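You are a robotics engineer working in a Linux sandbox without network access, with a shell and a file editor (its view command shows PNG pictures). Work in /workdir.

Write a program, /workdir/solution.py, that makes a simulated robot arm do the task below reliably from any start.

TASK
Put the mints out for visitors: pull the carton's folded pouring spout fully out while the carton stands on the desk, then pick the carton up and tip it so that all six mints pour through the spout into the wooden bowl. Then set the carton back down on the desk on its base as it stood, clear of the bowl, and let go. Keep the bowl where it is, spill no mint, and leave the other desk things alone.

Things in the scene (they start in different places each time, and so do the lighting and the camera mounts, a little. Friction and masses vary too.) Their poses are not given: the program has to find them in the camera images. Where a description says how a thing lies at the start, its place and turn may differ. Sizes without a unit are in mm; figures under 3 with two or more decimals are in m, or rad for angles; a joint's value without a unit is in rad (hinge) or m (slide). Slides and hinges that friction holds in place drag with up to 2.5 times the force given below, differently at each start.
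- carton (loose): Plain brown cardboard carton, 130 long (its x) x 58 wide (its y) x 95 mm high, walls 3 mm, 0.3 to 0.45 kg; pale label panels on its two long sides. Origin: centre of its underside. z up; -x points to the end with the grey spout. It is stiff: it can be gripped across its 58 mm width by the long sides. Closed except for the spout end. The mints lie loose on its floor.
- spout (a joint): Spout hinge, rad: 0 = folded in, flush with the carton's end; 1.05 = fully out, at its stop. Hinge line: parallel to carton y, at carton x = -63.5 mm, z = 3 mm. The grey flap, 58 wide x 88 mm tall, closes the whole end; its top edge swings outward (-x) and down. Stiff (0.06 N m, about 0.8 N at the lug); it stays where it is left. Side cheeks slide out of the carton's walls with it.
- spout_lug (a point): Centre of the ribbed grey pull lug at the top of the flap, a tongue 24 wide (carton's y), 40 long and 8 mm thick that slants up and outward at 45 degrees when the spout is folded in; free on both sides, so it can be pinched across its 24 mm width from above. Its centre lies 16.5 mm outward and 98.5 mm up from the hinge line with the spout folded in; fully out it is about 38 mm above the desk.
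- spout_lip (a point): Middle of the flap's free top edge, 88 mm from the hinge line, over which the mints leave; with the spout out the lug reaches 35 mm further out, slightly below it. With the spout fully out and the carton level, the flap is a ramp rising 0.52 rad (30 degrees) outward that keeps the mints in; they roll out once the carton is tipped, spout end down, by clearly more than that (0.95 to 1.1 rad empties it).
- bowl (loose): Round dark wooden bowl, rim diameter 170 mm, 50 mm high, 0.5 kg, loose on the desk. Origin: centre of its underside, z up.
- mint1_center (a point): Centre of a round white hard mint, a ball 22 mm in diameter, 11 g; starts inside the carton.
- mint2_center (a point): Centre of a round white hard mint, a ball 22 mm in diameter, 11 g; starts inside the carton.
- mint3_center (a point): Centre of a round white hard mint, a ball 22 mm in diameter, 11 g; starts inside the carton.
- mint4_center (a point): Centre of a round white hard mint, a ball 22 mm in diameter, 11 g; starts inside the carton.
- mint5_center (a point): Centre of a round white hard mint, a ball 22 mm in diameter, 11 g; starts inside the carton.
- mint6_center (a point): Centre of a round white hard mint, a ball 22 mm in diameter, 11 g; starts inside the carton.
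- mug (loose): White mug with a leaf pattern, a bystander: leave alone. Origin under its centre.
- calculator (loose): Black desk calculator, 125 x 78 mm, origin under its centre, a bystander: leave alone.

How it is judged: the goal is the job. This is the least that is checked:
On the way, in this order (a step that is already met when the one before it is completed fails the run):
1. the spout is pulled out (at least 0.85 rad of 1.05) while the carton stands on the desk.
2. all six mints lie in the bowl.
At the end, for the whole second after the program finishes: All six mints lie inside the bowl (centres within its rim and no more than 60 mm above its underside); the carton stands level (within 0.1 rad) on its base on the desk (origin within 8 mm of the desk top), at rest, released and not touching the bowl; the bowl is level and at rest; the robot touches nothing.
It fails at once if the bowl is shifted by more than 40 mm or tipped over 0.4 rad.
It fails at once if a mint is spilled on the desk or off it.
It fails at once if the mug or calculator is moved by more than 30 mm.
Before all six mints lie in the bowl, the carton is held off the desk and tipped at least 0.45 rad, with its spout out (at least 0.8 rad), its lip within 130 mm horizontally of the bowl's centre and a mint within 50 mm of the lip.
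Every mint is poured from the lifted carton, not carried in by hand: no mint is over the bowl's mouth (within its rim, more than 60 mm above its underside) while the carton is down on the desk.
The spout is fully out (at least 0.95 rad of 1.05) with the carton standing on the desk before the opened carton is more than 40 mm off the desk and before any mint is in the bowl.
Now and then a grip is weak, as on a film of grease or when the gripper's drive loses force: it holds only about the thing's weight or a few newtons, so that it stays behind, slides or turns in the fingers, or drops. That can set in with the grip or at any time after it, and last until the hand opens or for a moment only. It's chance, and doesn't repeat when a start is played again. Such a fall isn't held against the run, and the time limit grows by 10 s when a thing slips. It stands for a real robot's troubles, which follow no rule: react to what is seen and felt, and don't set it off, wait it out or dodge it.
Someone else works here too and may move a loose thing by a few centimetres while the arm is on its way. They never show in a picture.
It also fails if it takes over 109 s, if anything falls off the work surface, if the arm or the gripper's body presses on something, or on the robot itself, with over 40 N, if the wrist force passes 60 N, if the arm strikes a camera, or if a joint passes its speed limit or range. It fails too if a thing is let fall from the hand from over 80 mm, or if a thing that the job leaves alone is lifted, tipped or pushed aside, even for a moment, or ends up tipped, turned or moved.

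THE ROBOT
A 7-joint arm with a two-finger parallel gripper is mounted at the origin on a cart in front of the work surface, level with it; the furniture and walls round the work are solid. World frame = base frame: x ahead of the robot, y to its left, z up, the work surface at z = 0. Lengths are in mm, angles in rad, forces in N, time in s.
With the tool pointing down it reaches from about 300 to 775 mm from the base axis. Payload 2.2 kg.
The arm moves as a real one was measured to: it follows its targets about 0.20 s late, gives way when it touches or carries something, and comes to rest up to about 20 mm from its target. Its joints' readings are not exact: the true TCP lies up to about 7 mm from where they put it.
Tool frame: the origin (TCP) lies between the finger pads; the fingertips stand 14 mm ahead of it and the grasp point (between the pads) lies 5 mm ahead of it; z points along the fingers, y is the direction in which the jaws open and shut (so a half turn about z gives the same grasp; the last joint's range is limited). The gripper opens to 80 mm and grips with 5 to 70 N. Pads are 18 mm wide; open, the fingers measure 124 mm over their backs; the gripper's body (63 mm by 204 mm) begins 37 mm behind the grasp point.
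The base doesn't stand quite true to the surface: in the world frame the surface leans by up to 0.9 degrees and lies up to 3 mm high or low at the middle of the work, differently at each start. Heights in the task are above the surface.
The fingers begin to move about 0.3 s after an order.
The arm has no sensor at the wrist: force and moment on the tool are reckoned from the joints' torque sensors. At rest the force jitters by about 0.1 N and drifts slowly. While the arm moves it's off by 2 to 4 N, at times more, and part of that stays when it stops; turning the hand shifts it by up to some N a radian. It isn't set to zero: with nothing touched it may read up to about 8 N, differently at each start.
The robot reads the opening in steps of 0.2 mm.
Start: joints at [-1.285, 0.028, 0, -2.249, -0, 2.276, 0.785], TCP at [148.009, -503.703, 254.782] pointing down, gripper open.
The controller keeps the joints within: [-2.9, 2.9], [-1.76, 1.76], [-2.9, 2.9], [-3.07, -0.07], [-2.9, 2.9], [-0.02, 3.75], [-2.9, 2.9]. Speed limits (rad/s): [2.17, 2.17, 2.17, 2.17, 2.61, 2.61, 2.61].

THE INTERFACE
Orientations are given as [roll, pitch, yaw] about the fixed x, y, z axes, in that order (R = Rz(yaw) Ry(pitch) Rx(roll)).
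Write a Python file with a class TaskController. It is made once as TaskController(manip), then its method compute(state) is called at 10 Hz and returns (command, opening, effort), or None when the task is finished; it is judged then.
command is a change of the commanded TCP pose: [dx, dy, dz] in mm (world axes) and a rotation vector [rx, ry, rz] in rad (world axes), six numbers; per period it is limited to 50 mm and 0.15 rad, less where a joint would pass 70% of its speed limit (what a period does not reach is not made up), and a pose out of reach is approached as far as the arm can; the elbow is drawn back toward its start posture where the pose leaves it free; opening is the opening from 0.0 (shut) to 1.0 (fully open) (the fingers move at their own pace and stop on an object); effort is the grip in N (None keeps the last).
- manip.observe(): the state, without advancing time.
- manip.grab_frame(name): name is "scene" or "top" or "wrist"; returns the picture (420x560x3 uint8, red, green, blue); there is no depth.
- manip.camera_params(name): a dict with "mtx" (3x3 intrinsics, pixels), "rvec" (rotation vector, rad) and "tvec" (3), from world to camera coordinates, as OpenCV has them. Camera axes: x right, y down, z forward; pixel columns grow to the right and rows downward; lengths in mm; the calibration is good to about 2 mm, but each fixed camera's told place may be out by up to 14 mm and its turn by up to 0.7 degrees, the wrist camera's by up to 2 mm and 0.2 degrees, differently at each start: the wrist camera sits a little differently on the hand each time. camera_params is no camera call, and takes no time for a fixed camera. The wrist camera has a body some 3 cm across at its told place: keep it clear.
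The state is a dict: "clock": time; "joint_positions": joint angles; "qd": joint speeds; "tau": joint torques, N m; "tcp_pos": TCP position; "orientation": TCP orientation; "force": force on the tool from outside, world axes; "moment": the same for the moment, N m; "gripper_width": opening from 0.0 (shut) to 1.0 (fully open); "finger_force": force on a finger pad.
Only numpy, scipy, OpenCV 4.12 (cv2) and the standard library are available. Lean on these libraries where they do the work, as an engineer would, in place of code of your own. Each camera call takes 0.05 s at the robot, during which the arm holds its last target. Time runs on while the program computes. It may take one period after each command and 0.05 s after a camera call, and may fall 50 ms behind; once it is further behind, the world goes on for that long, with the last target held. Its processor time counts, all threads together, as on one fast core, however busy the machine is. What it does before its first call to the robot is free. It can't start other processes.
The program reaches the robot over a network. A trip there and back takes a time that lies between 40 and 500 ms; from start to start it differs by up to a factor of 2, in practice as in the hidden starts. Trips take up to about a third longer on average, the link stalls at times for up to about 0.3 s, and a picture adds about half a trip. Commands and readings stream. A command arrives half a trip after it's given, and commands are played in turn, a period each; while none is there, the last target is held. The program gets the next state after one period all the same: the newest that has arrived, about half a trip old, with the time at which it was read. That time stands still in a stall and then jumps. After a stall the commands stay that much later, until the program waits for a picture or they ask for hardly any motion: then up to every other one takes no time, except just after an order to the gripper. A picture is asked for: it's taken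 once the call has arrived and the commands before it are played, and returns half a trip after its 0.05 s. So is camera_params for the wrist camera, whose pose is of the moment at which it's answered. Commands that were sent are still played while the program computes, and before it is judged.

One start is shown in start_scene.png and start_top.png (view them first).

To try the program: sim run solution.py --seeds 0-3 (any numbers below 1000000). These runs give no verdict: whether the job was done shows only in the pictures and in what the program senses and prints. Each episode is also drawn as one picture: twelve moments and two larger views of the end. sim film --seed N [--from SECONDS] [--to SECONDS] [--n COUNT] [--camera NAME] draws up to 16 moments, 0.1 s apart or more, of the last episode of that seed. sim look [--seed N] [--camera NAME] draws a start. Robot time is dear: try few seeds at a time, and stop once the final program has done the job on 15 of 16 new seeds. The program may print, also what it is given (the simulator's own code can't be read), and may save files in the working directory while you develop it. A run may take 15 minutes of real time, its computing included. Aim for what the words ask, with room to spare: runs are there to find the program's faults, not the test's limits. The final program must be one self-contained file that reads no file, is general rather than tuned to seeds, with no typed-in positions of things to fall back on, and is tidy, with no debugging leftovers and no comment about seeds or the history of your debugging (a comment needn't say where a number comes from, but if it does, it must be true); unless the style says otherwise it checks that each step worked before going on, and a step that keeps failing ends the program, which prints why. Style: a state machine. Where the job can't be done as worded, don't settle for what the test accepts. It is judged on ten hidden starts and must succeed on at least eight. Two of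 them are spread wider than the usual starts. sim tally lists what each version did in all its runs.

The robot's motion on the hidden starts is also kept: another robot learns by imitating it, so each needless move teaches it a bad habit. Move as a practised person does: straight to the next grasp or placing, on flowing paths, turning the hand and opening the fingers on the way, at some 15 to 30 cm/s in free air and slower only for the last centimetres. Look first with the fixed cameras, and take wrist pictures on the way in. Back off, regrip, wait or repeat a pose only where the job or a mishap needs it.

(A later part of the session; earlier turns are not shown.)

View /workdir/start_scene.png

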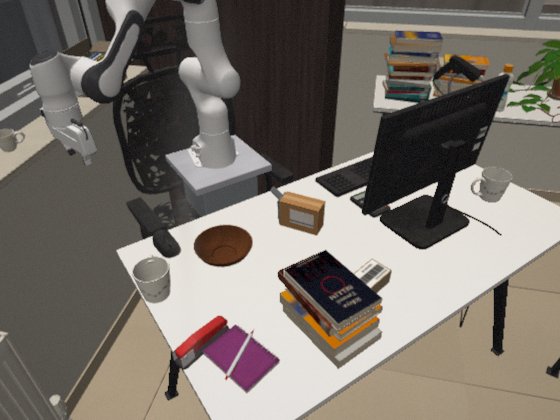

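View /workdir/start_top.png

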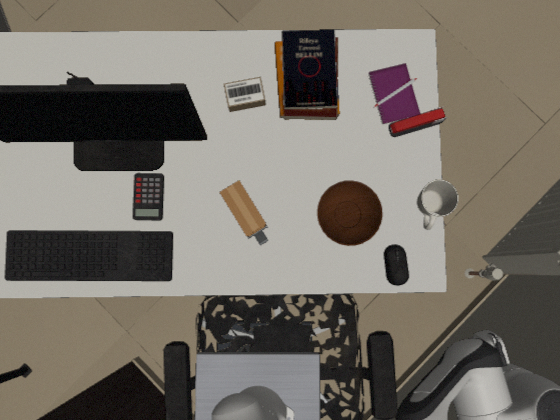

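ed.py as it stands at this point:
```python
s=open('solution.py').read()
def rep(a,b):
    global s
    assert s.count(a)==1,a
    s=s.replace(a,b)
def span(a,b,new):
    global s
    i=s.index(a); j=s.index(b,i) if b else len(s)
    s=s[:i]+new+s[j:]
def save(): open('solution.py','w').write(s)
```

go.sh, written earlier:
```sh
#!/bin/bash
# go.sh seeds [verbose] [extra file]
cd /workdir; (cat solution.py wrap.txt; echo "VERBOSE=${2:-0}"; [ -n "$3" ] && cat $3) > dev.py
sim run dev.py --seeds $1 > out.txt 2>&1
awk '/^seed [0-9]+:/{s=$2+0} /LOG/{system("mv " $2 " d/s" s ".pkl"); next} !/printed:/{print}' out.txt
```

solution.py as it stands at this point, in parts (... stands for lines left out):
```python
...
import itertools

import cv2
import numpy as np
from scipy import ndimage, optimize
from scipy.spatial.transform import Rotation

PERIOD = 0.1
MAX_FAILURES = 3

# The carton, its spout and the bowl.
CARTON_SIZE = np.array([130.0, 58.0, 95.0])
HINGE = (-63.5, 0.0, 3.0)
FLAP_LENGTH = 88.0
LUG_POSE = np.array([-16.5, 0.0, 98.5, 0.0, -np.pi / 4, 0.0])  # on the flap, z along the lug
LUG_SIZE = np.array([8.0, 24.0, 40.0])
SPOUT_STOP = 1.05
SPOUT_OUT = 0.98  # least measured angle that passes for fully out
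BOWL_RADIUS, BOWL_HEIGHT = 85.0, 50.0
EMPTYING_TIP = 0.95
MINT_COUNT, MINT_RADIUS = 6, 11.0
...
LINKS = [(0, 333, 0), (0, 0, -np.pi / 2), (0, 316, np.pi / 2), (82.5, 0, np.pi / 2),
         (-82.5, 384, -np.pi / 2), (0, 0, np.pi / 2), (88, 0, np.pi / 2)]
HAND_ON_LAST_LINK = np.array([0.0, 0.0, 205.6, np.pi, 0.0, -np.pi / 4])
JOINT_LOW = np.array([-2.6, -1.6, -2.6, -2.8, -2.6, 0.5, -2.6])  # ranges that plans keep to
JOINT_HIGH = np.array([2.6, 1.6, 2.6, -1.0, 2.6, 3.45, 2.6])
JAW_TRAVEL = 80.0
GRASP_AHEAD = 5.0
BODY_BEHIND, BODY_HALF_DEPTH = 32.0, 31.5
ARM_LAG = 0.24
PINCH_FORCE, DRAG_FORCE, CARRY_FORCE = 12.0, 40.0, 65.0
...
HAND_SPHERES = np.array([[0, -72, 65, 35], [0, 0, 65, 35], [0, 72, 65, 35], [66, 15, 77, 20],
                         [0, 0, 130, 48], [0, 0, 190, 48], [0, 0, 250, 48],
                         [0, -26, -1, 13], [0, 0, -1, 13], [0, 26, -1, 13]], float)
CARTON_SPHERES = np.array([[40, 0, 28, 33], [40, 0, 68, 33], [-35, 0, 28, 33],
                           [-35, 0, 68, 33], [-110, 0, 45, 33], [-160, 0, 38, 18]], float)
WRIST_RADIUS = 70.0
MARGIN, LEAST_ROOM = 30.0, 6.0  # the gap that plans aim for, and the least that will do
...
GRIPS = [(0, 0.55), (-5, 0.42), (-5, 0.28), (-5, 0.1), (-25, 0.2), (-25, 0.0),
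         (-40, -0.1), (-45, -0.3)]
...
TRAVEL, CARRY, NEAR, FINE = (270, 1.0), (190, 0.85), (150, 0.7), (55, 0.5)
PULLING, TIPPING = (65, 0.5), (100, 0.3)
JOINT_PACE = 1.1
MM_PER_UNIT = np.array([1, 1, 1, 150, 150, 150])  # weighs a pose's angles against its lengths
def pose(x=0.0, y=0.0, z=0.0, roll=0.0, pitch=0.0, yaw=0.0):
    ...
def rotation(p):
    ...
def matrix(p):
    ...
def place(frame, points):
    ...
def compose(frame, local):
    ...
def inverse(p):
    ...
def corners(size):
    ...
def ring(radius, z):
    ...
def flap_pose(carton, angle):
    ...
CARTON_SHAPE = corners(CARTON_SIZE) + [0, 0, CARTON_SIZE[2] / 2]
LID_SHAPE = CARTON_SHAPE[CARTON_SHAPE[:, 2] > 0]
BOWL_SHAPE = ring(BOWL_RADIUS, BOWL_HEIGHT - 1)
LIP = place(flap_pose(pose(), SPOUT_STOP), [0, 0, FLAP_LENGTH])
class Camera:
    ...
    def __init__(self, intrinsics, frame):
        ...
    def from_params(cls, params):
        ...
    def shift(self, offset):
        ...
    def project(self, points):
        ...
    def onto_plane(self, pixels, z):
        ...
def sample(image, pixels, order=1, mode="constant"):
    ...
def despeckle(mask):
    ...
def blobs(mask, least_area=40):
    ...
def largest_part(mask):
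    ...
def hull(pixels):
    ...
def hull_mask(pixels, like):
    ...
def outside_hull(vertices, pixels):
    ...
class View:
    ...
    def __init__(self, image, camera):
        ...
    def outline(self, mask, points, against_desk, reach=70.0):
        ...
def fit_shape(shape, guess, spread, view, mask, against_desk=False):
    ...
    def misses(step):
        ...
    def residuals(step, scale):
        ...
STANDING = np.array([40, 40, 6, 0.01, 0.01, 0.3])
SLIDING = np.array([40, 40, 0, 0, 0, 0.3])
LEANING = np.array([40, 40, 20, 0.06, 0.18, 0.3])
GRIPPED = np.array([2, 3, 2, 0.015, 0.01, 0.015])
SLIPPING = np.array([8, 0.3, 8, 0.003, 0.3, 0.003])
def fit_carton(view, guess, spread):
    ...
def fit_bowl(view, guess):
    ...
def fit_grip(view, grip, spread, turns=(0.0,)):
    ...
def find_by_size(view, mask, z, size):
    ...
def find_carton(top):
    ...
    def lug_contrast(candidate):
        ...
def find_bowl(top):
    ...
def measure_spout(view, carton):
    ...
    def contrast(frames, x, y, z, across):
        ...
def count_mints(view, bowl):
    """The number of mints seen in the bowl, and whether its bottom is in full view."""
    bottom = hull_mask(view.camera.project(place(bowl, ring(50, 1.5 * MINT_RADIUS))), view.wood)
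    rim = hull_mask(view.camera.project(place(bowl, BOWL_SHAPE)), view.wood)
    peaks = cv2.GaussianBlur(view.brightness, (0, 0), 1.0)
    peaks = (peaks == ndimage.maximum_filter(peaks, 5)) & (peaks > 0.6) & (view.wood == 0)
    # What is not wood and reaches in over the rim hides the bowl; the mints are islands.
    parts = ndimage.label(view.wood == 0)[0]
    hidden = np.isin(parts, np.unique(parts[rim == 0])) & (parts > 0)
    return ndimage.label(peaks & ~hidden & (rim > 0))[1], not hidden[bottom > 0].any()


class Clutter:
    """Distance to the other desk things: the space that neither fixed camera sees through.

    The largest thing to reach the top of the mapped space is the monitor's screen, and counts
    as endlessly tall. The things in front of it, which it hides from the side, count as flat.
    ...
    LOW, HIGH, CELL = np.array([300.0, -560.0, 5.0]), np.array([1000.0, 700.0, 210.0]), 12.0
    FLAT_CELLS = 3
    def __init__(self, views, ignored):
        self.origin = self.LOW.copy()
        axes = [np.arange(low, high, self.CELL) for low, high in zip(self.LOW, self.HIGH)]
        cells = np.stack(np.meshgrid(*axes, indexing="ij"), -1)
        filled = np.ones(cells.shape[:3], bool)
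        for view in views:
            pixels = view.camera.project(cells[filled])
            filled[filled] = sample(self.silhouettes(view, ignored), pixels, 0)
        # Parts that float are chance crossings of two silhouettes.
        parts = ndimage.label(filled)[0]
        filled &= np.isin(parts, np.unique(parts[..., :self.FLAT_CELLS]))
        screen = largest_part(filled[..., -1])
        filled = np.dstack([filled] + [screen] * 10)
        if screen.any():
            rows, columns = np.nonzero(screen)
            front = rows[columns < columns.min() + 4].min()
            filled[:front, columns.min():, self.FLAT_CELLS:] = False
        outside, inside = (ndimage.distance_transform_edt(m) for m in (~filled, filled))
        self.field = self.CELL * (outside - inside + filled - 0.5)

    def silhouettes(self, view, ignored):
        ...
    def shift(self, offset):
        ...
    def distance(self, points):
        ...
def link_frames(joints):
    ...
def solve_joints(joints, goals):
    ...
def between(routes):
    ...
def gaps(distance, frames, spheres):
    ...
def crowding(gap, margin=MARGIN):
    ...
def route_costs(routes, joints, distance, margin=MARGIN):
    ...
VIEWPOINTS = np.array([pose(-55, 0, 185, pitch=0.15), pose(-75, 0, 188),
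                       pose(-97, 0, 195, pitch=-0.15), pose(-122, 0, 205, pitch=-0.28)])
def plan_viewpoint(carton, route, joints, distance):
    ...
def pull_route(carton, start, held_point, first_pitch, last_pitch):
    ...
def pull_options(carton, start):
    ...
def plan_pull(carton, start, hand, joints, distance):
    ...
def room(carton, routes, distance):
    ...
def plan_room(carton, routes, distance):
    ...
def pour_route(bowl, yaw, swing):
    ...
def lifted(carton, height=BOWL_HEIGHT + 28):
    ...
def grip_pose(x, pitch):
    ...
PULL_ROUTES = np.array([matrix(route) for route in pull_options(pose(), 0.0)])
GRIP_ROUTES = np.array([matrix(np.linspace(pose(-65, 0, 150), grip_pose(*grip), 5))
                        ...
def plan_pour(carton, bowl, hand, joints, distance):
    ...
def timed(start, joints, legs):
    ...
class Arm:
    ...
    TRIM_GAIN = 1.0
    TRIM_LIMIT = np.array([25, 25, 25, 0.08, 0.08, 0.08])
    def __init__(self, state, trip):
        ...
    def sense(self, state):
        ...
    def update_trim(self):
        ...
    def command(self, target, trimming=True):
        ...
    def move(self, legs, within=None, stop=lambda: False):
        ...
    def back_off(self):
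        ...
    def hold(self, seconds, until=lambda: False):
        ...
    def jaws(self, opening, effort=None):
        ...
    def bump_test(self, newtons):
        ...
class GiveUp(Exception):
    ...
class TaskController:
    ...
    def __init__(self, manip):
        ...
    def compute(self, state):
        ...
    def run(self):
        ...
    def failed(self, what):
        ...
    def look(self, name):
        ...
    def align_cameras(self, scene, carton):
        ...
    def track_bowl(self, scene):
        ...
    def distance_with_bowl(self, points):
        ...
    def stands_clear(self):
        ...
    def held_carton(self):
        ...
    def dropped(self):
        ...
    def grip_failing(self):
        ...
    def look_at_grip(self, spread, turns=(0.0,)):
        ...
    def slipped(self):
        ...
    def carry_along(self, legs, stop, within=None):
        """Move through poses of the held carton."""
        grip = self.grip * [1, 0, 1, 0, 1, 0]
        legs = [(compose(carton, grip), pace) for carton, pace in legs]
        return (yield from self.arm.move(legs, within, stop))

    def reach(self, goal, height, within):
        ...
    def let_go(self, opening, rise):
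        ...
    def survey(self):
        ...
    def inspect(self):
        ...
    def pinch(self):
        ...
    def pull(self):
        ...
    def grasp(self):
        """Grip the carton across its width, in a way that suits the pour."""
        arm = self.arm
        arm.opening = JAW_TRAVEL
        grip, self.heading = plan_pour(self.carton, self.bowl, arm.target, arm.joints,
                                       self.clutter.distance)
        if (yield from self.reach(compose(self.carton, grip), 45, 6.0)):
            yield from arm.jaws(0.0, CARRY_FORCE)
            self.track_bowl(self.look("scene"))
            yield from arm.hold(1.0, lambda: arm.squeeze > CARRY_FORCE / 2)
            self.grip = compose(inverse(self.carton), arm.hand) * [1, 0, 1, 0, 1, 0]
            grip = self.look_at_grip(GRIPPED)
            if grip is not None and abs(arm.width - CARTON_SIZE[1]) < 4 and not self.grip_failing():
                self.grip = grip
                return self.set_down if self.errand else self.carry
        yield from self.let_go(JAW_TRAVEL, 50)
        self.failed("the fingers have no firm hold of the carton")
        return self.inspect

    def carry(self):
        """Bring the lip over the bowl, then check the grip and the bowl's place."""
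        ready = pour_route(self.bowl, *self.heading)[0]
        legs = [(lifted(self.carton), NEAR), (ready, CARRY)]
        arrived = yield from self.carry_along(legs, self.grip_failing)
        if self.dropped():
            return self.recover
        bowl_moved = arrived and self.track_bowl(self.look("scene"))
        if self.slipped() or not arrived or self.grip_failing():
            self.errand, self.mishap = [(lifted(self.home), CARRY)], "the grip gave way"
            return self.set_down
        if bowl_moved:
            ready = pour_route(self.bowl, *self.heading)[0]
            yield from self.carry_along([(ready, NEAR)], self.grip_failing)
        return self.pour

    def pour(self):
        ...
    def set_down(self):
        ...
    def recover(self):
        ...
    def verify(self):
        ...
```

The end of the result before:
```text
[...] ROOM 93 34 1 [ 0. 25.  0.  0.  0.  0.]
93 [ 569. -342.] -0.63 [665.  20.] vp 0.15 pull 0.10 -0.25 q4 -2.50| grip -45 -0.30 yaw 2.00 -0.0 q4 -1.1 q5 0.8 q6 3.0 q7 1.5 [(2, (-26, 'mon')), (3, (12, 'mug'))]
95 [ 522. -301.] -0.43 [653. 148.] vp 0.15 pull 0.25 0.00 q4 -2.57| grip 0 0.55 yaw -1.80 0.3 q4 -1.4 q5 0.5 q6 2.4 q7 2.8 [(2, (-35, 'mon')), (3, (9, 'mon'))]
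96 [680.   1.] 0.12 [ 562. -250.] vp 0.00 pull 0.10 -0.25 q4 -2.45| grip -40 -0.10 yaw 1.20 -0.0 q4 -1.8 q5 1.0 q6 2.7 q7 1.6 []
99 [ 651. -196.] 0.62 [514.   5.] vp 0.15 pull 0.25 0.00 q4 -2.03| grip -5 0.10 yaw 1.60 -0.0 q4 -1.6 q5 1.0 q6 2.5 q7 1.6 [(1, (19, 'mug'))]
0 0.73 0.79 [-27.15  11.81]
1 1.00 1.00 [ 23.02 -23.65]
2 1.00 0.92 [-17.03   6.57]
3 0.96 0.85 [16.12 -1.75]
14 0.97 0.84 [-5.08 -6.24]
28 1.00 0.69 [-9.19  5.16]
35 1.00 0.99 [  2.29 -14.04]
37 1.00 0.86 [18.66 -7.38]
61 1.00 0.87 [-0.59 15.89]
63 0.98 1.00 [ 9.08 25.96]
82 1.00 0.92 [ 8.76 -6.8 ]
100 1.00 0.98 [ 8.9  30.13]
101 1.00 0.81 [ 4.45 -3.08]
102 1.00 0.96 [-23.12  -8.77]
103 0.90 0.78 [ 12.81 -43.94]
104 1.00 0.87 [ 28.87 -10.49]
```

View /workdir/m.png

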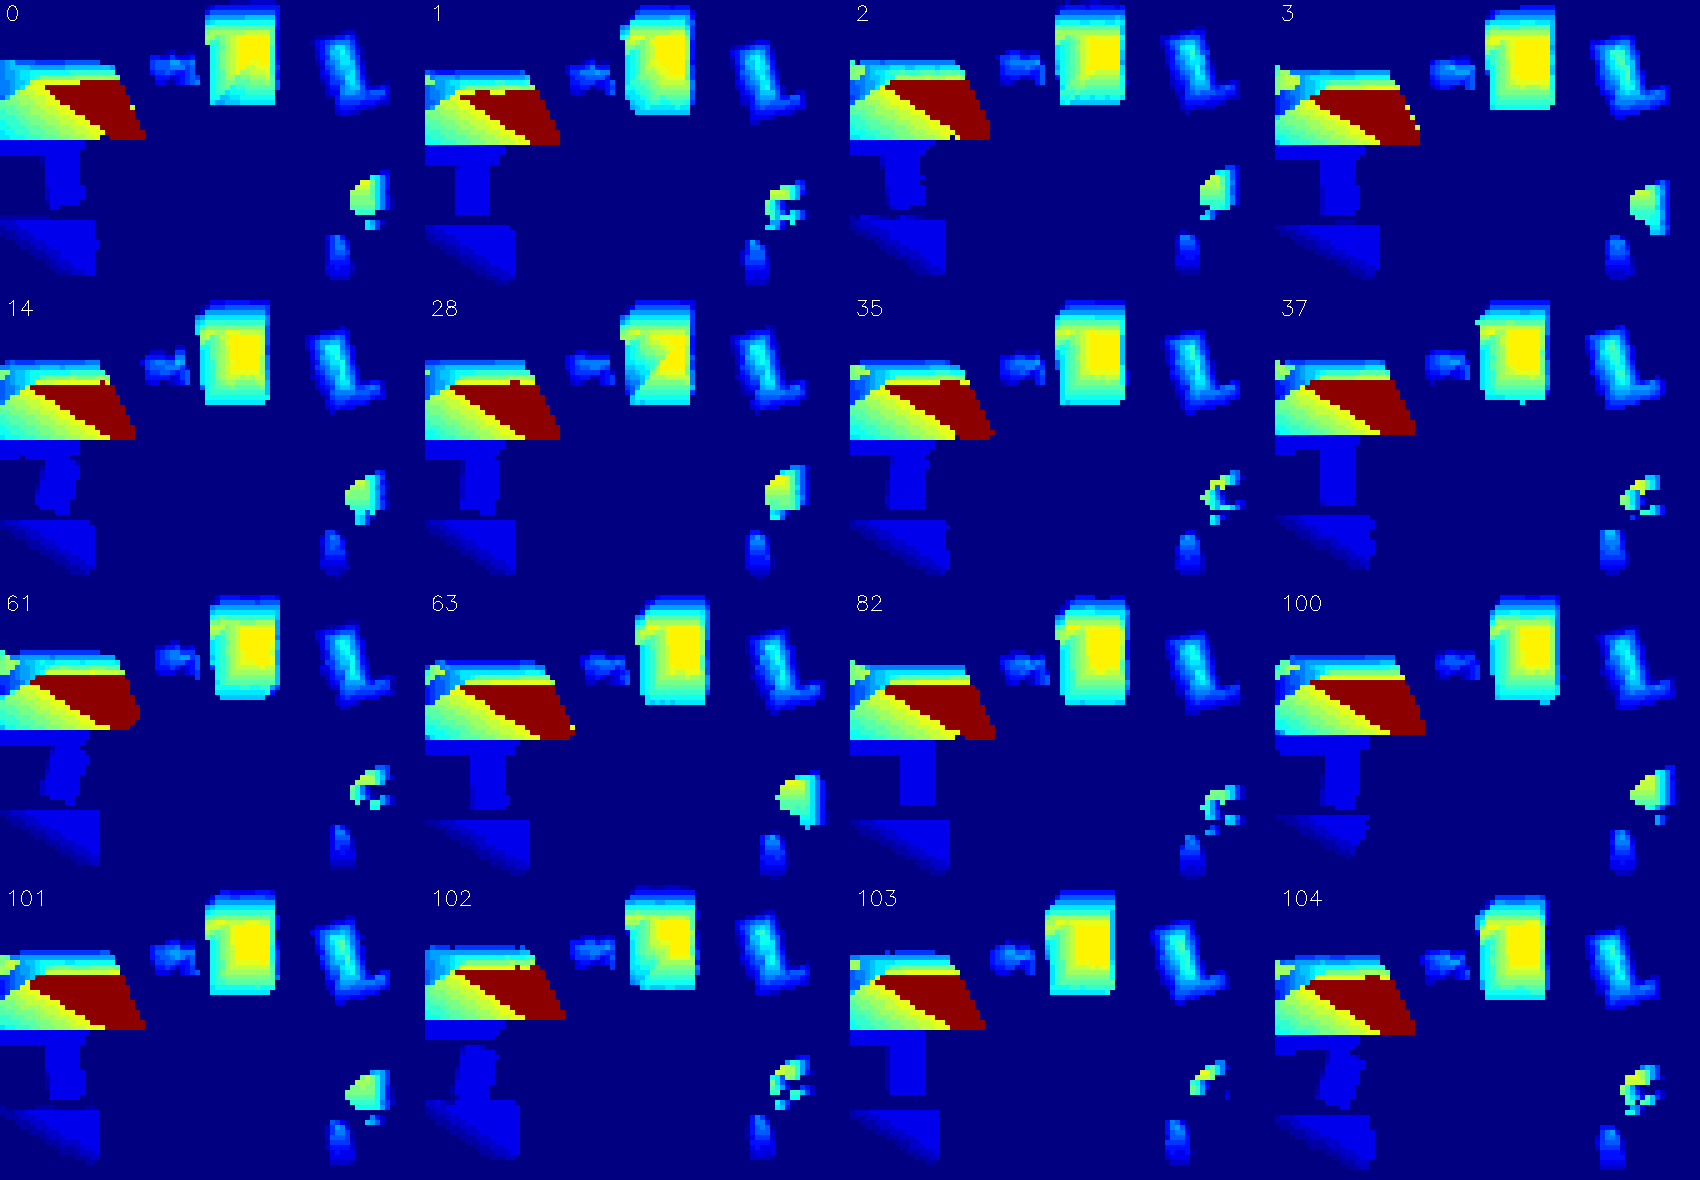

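```bash
cd /workdir; python3 - <<'E'
from ed import *
rep("screen = largest_part(filled[..., -1])","screen = np.maximum.accumulate(largest_part(filled[..., -1]), axis=1)")
rep("as endlessly tall. The things in front of it, which it hides from the side, count as flat.","as endlessly tall and wide. What it hides from the side, in front of it, counts as flat.")
span("        if (yield from self.reach(compose(self.carton, grip)","    def carry(self)",'''        if (yield from self.reach(compose(self.carton, grip), 45, 6.0)):
            return self.squeeze
        yield from self.let_go(JAW_TRAVEL, 50)
        self.failed("the hand bumped on its way to the carton")
        return self.inspect

    def squeeze(self):
        """Close the fingers on the carton and measure how they hold it."""
        arm = self.arm
        yield from arm.jaws(0.0, CARRY_FORCE)
        self.track_bowl(self.look("scene"))
        yield from arm.hold(1.5, lambda: arm.squeeze > 5 or self.dropped())
        self.grip = compose(inverse(self.carton), arm.hand) * IN_JAW_PLANE
        grip = self.look_at_grip(GRIPPED)
        on_carton = grip is not None and abs(arm.width - CARTON_SIZE[1]) < 4
        if on_carton and not self.grip_failing():
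            self.grip = grip
            return self.set_down if self.errand else self.carry
        yield from self.let_go(JAW_TRAVEL, 50)
        self.failed("the fingers have no firm hold of the carton")
        return self.squeeze if on_carton else self.inspect

''')
rep("Grip the carton across its width, in a way that suits the pour.","Bring the fingers round the carton's long sides, in a way that suits the pour.")
rep("self.grip * [1, 0, 1, 0, 1, 0]","self.grip * IN_JAW_PLANE")
rep("\n# Paces","IN_JAW_PLANE = np.array([1, 0, 1, 0, 1, 0])  # the parts of a grip that closed jaws leave free\n\n# Paces")
rep("MAX_FAILURES = 3","MAX_FAILURES = 4")
save()
E
sed -i 's/pull grasp carry/pull grasp squeeze carry/; s/.grasp.: lambda/"squeeze": lambda/' wrap.txt
cat > inj.txt <<'E'
_S={'n':0,'done':False}
_sense=Arm.sense
def _s2(a,st):
    _sense(a,st)
    if _S.get('on') and a.opening==0: a.squeeze=65.
Arm.sense=_s2
def INJECT(s,r):
    if r is None or _S['done']: return r
    if 'k' not in _S: _S['k']=min(CASES,key=lambda c:np.hypot(c[0]-s.carton[0],c[1]-s.carton[1]))
    _,_,state,n,mode=_S['k']
    if s.name==state: _S['n']+=1
    if _S['n']>=n:
        if not _S.get('on'): print('INJECT',mode,s.arm.clock); _S['on']=1; _S['t']=0
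        _S['t']+=1
        if s.arm.opening>0 or (mode=='drop' and _S['t']>3): _S['done']=True; _S['on']=0; return r
        return (r[0],0.,5.) if mode=='weak' else (r[0],.76,r[2])
    return r
CASES=[(591,55,'carry',17,'drop'),(639,-273,'pour',3,'weak'),(549,104,'pour',14,'drop'),(520,-101,'pour',30,'drop')]
E
./go.sh 4,5,6,21 0 inj.txt
```

```text
seed 4: ran (66.59 s, 0.97 s of it while the program computed)
  peaks (forces smoothed over 0.04 s; joint_speed as a share of its limit): {'wrist_N': 12.16, 'joint_speed': 0.43}
      5.2 inspect  w 79.9 carton [594.59  59.46   1.34  -0.01  -0.01  -0.11] spout 0.120
      7.8 pinch    w 23.7 pitch 0.25 0.0
     10.9 pull     w 36.0 
     13.2 inspect  w 44.0 carton [595.11  58.59   0.46  -0.01  -0.    -0.09] spout 1.045
     15.1 grasp    w 79.9 
     16.3 squeeze  w 57.0 grip [-2.84 -0.07 70.77  0.    0.11 -0.01] heading [ 1. -0.] bowl [ 560.5  -266.96    1.34]
    INJECT drop 17.9
     18.9 carry    w 48.5 
     18.9 set_down w 48.5 
    20.3 s: the carton dropped.
     20.7 recover  w 79.9 
    22.6 s: the carton is not where it was seen.
     22.6 inspect  w 79.9 carton [596.06 -61.78 -26.51   0.07  -0.22   1.09] spout 1.045
     23.1 recover  w 79.9 
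     25.1 inspect  w 79.9 carton [ 626.4  -104.05    1.61   -0.01    0.01    0.6 ] spout 0.730
     27.2 grasp    w 79.9 
     28.5 squeeze  w 57.0 grip [-5.23 -0.44 71.14  0.01  0.1  -0.  ] heading [ 1. -0.] bowl [ 560.5  -266.96    1.34]
    31.8 s: the carton met something on its way down.
     32.2 set_down w 57.0 
     35.2 set_down w 68.6 
    37.3 s: the spout is not fully out.
     37.3 inspect  w 79.9 carton [594.17  58.55   0.98  -0.01  -0.    -0.1 ] spout 0.715
     41.0 pinch    w 23.9 pitch 0.25 0.0
     44.1 pull     w 36.0 
     46.4 inspect  w 44.0 carton [596.19  54.36   0.34  -0.01  -0.    -0.09] spout 1.045
     48.3 grasp    w 79.9 
     49.6 squeeze  w 57.0 grip [-2.51  0.03 70.21 -0.    0.11 -0.  ] heading [ 1. -0.] bowl [ 560.5  -266.96    1.34]
     52.9 carry    w 57.0 
     57.2 pour     w 57.0 
     62.7 set_down w 69.3 
     64.7 inspect  w 79.9 carton [594.74  50.29   0.46  -0.01  -0.01  -0.1 ] spout 1.045
    Done: all the mints are in the bowl and the carton is back.
     65.2 verify   w 79.9 
seed 5: ran (31.7 s, 0.37 s of it while the program computed)
  peaks (forces smoothed over 0.04 s; joint_speed as a share of its limit): {'wrist_N': 9.1, 'joint_speed': 0.47}
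      4.1 inspect  w 79.9 carton [ 637.05 -274.92   -3.12   -0.     -0.01    0.02] spout 0.115
      6.5 pinch    w 23.7 pitch 0.30 0.15000000000000013
      9.7 pull     w 39.4 
     12.0 inspect  w 44.0 carton [ 642.28 -274.19   -3.54   -0.     -0.01    0.03] spout 1.150
     14.5 grasp    w 79.9 
     15.7 squeeze  w 57.0 grip [ 5.87  0.55 81.41  0.01  0.41  0.01] heading [-1.2  0. ] bowl [590.96 -17.35  -3.12]
     18.9 carry    w 57.0 
    INJECT weak 19.1417
     23.2 pour     w 57.5 
    27.8 s: the grip gave way.
     27.8 set_down w 71.7 
     29.9 inspect  w 79.9 carton [ 641.15 -275.37   -3.68   -0.     -0.      0.03] spout 1.045
    Done: all the mints are in the bowl and the carton is back.
     30.3 verify   w 79.9 
seed 6: ran (71.13 s, 0.8 s of it while the program computed)
  peaks (forces smoothed over 0.04 s; joint_speed as a share of its limit): {'wrist_N': 12.17, 'joint_speed': 0.45}
      5.3 inspect  w 79.9 carton [550.38 107.31   4.57  -0.    -0.     0.1 ] spout 0.040
      7.9 pinch    w 23.7 pitch 0.25 0.0
     11.2 pull     w 31.4 
     13.6 inspect  w 44.0 carton [551.44 105.89   3.79  -0.    -0.     0.13] spout 1.040
     15.6 grasp    w 79.9 
     16.9 squeeze  w 57.0 grip [-1.73  0.61 68.45 -0.    0.11 -0.  ] heading [ 1.6 -0. ] bowl [ 592.91 -135.93    4.57]
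     20.8 carry    w 57.0 
    INJECT drop 22.0917
     23.1 pour     w 46.8 
     23.1 set_down w 46.8 
    24.6 s: the carton dropped.
     25.0 recover  w 79.9 
     27.3 inspect  w 79.9 carton [584.49  75.88   5.1   -0.     0.03   1.62] spout 0.875
     29.6 grasp    w 79.9 
     30.9 squeeze  w 57.0 grip [-25.57   1.3   68.47  -0.     0.01  -0.01] heading [ 1.6 -0. ] bowl [ 592.91 -135.93    4.57]
     36.4 set_down w 74.1 
     38.5 inspect  w 79.9 carton [554.59 103.04   4.41  -0.    -0.     0.1 ] spout 0.960
    39.5 s: mints are missing from the bowl.
     39.5 verify   w 79.9 
    41.0 s: the spout is not fully out.
     41.0 inspect  w 79.9 carton [554.59 103.06   4.4   -0.    -0.     0.1 ] spout 0.960
     45.3 pinch    w 23.9 pitch 0.30 0.17200000000000015
     47.9 pull     w 31.6 
     50.3 inspect  w 44.0 carton [559.65 102.91   3.6   -0.    -0.     0.13] spout 1.040
     52.2 grasp    w 79.9 
     53.5 squeeze  w 57.0 grip [-24.84   1.3   67.53  -0.     0.01  -0.03] heading [ 1.2 -0. ] bowl [ 592.91 -135.93    4.57]
     56.9 carry    w 57.0 
     61.3 pour     w 57.0 
    67.0 s: the grip gave way.
     67.0 set_down w 75.1 
     69.2 inspect  w 79.9 carton [559.02  97.67   4.38  -0.    -0.     0.14] spout 1.045
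    Done: all the mints are in the bowl and the carton is back.
     69.7 verify   w 79.9 
seed 21: ran (41.38 s, 0.76 s of it while the program computed)
  peaks (forces smoothed over 0.04 s; joint_speed as a share of its limit): {'wrist_N': 11.3, 'joint_speed': 0.42}
      4.6 inspect  w 79.9 carton [ 522.15 -100.04    3.02   -0.01   -0.01   -0.31] spout 0.030
      7.2 pinch    w 23.7 pitch 0.25 0.0
     10.5 pull     w 36.2 
     12.8 inspect  w 44.0 carton [521.38 -99.34   2.04  -0.01  -0.    -0.27] spout 1.040
     14.7 grasp    w 79.9 
     16.0 squeeze  w 57.0 grip [-2.57 -0.21 69.81  0.01  0.11 -0.01] heading [ 1.4 -0. ] bowl [ 644.47 -288.22    3.02]
     19.9 carry    w 57.0 
    INJECT drop 22.8333
     23.8 pour     w 48.5 
     23.8 set_down w 48.5 
    25.3 s: the carton dropped.
     25.7 recover  w 79.9 
     28.4 inspect  w 79.9 carton [ 678.66 -125.83    8.22   -0.      0.13    1.35] spout 0.840
     30.5 grasp    w 79.9 
     31.8 squeeze  w 57.0 grip [-38.58  -0.34  80.64   0.01  -0.09   0.05] heading [ 1.4 -0. ] bowl [ 644.47 -288.22    3.02]
     37.4 set_down w 67.9 
     39.5 inspect  w 79.9 carton [ 529.03 -105.87    2.67   -0.01   -0.     -0.29] spout 0.680
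    Done: all the mints are in the bowl and the carton is back.
     40.0 verify   w 79.9 
seed 4 drawn, picture: /workdir/pics/film_40_4.png
seed 5 drawn, picture: /workdir/pics/film_40_5.png
seed 6 drawn, picture: /workdir/pics/film_40_6.png
seed 21 drawn, picture: /workdir/pics/film_40_21.png
4 run
```

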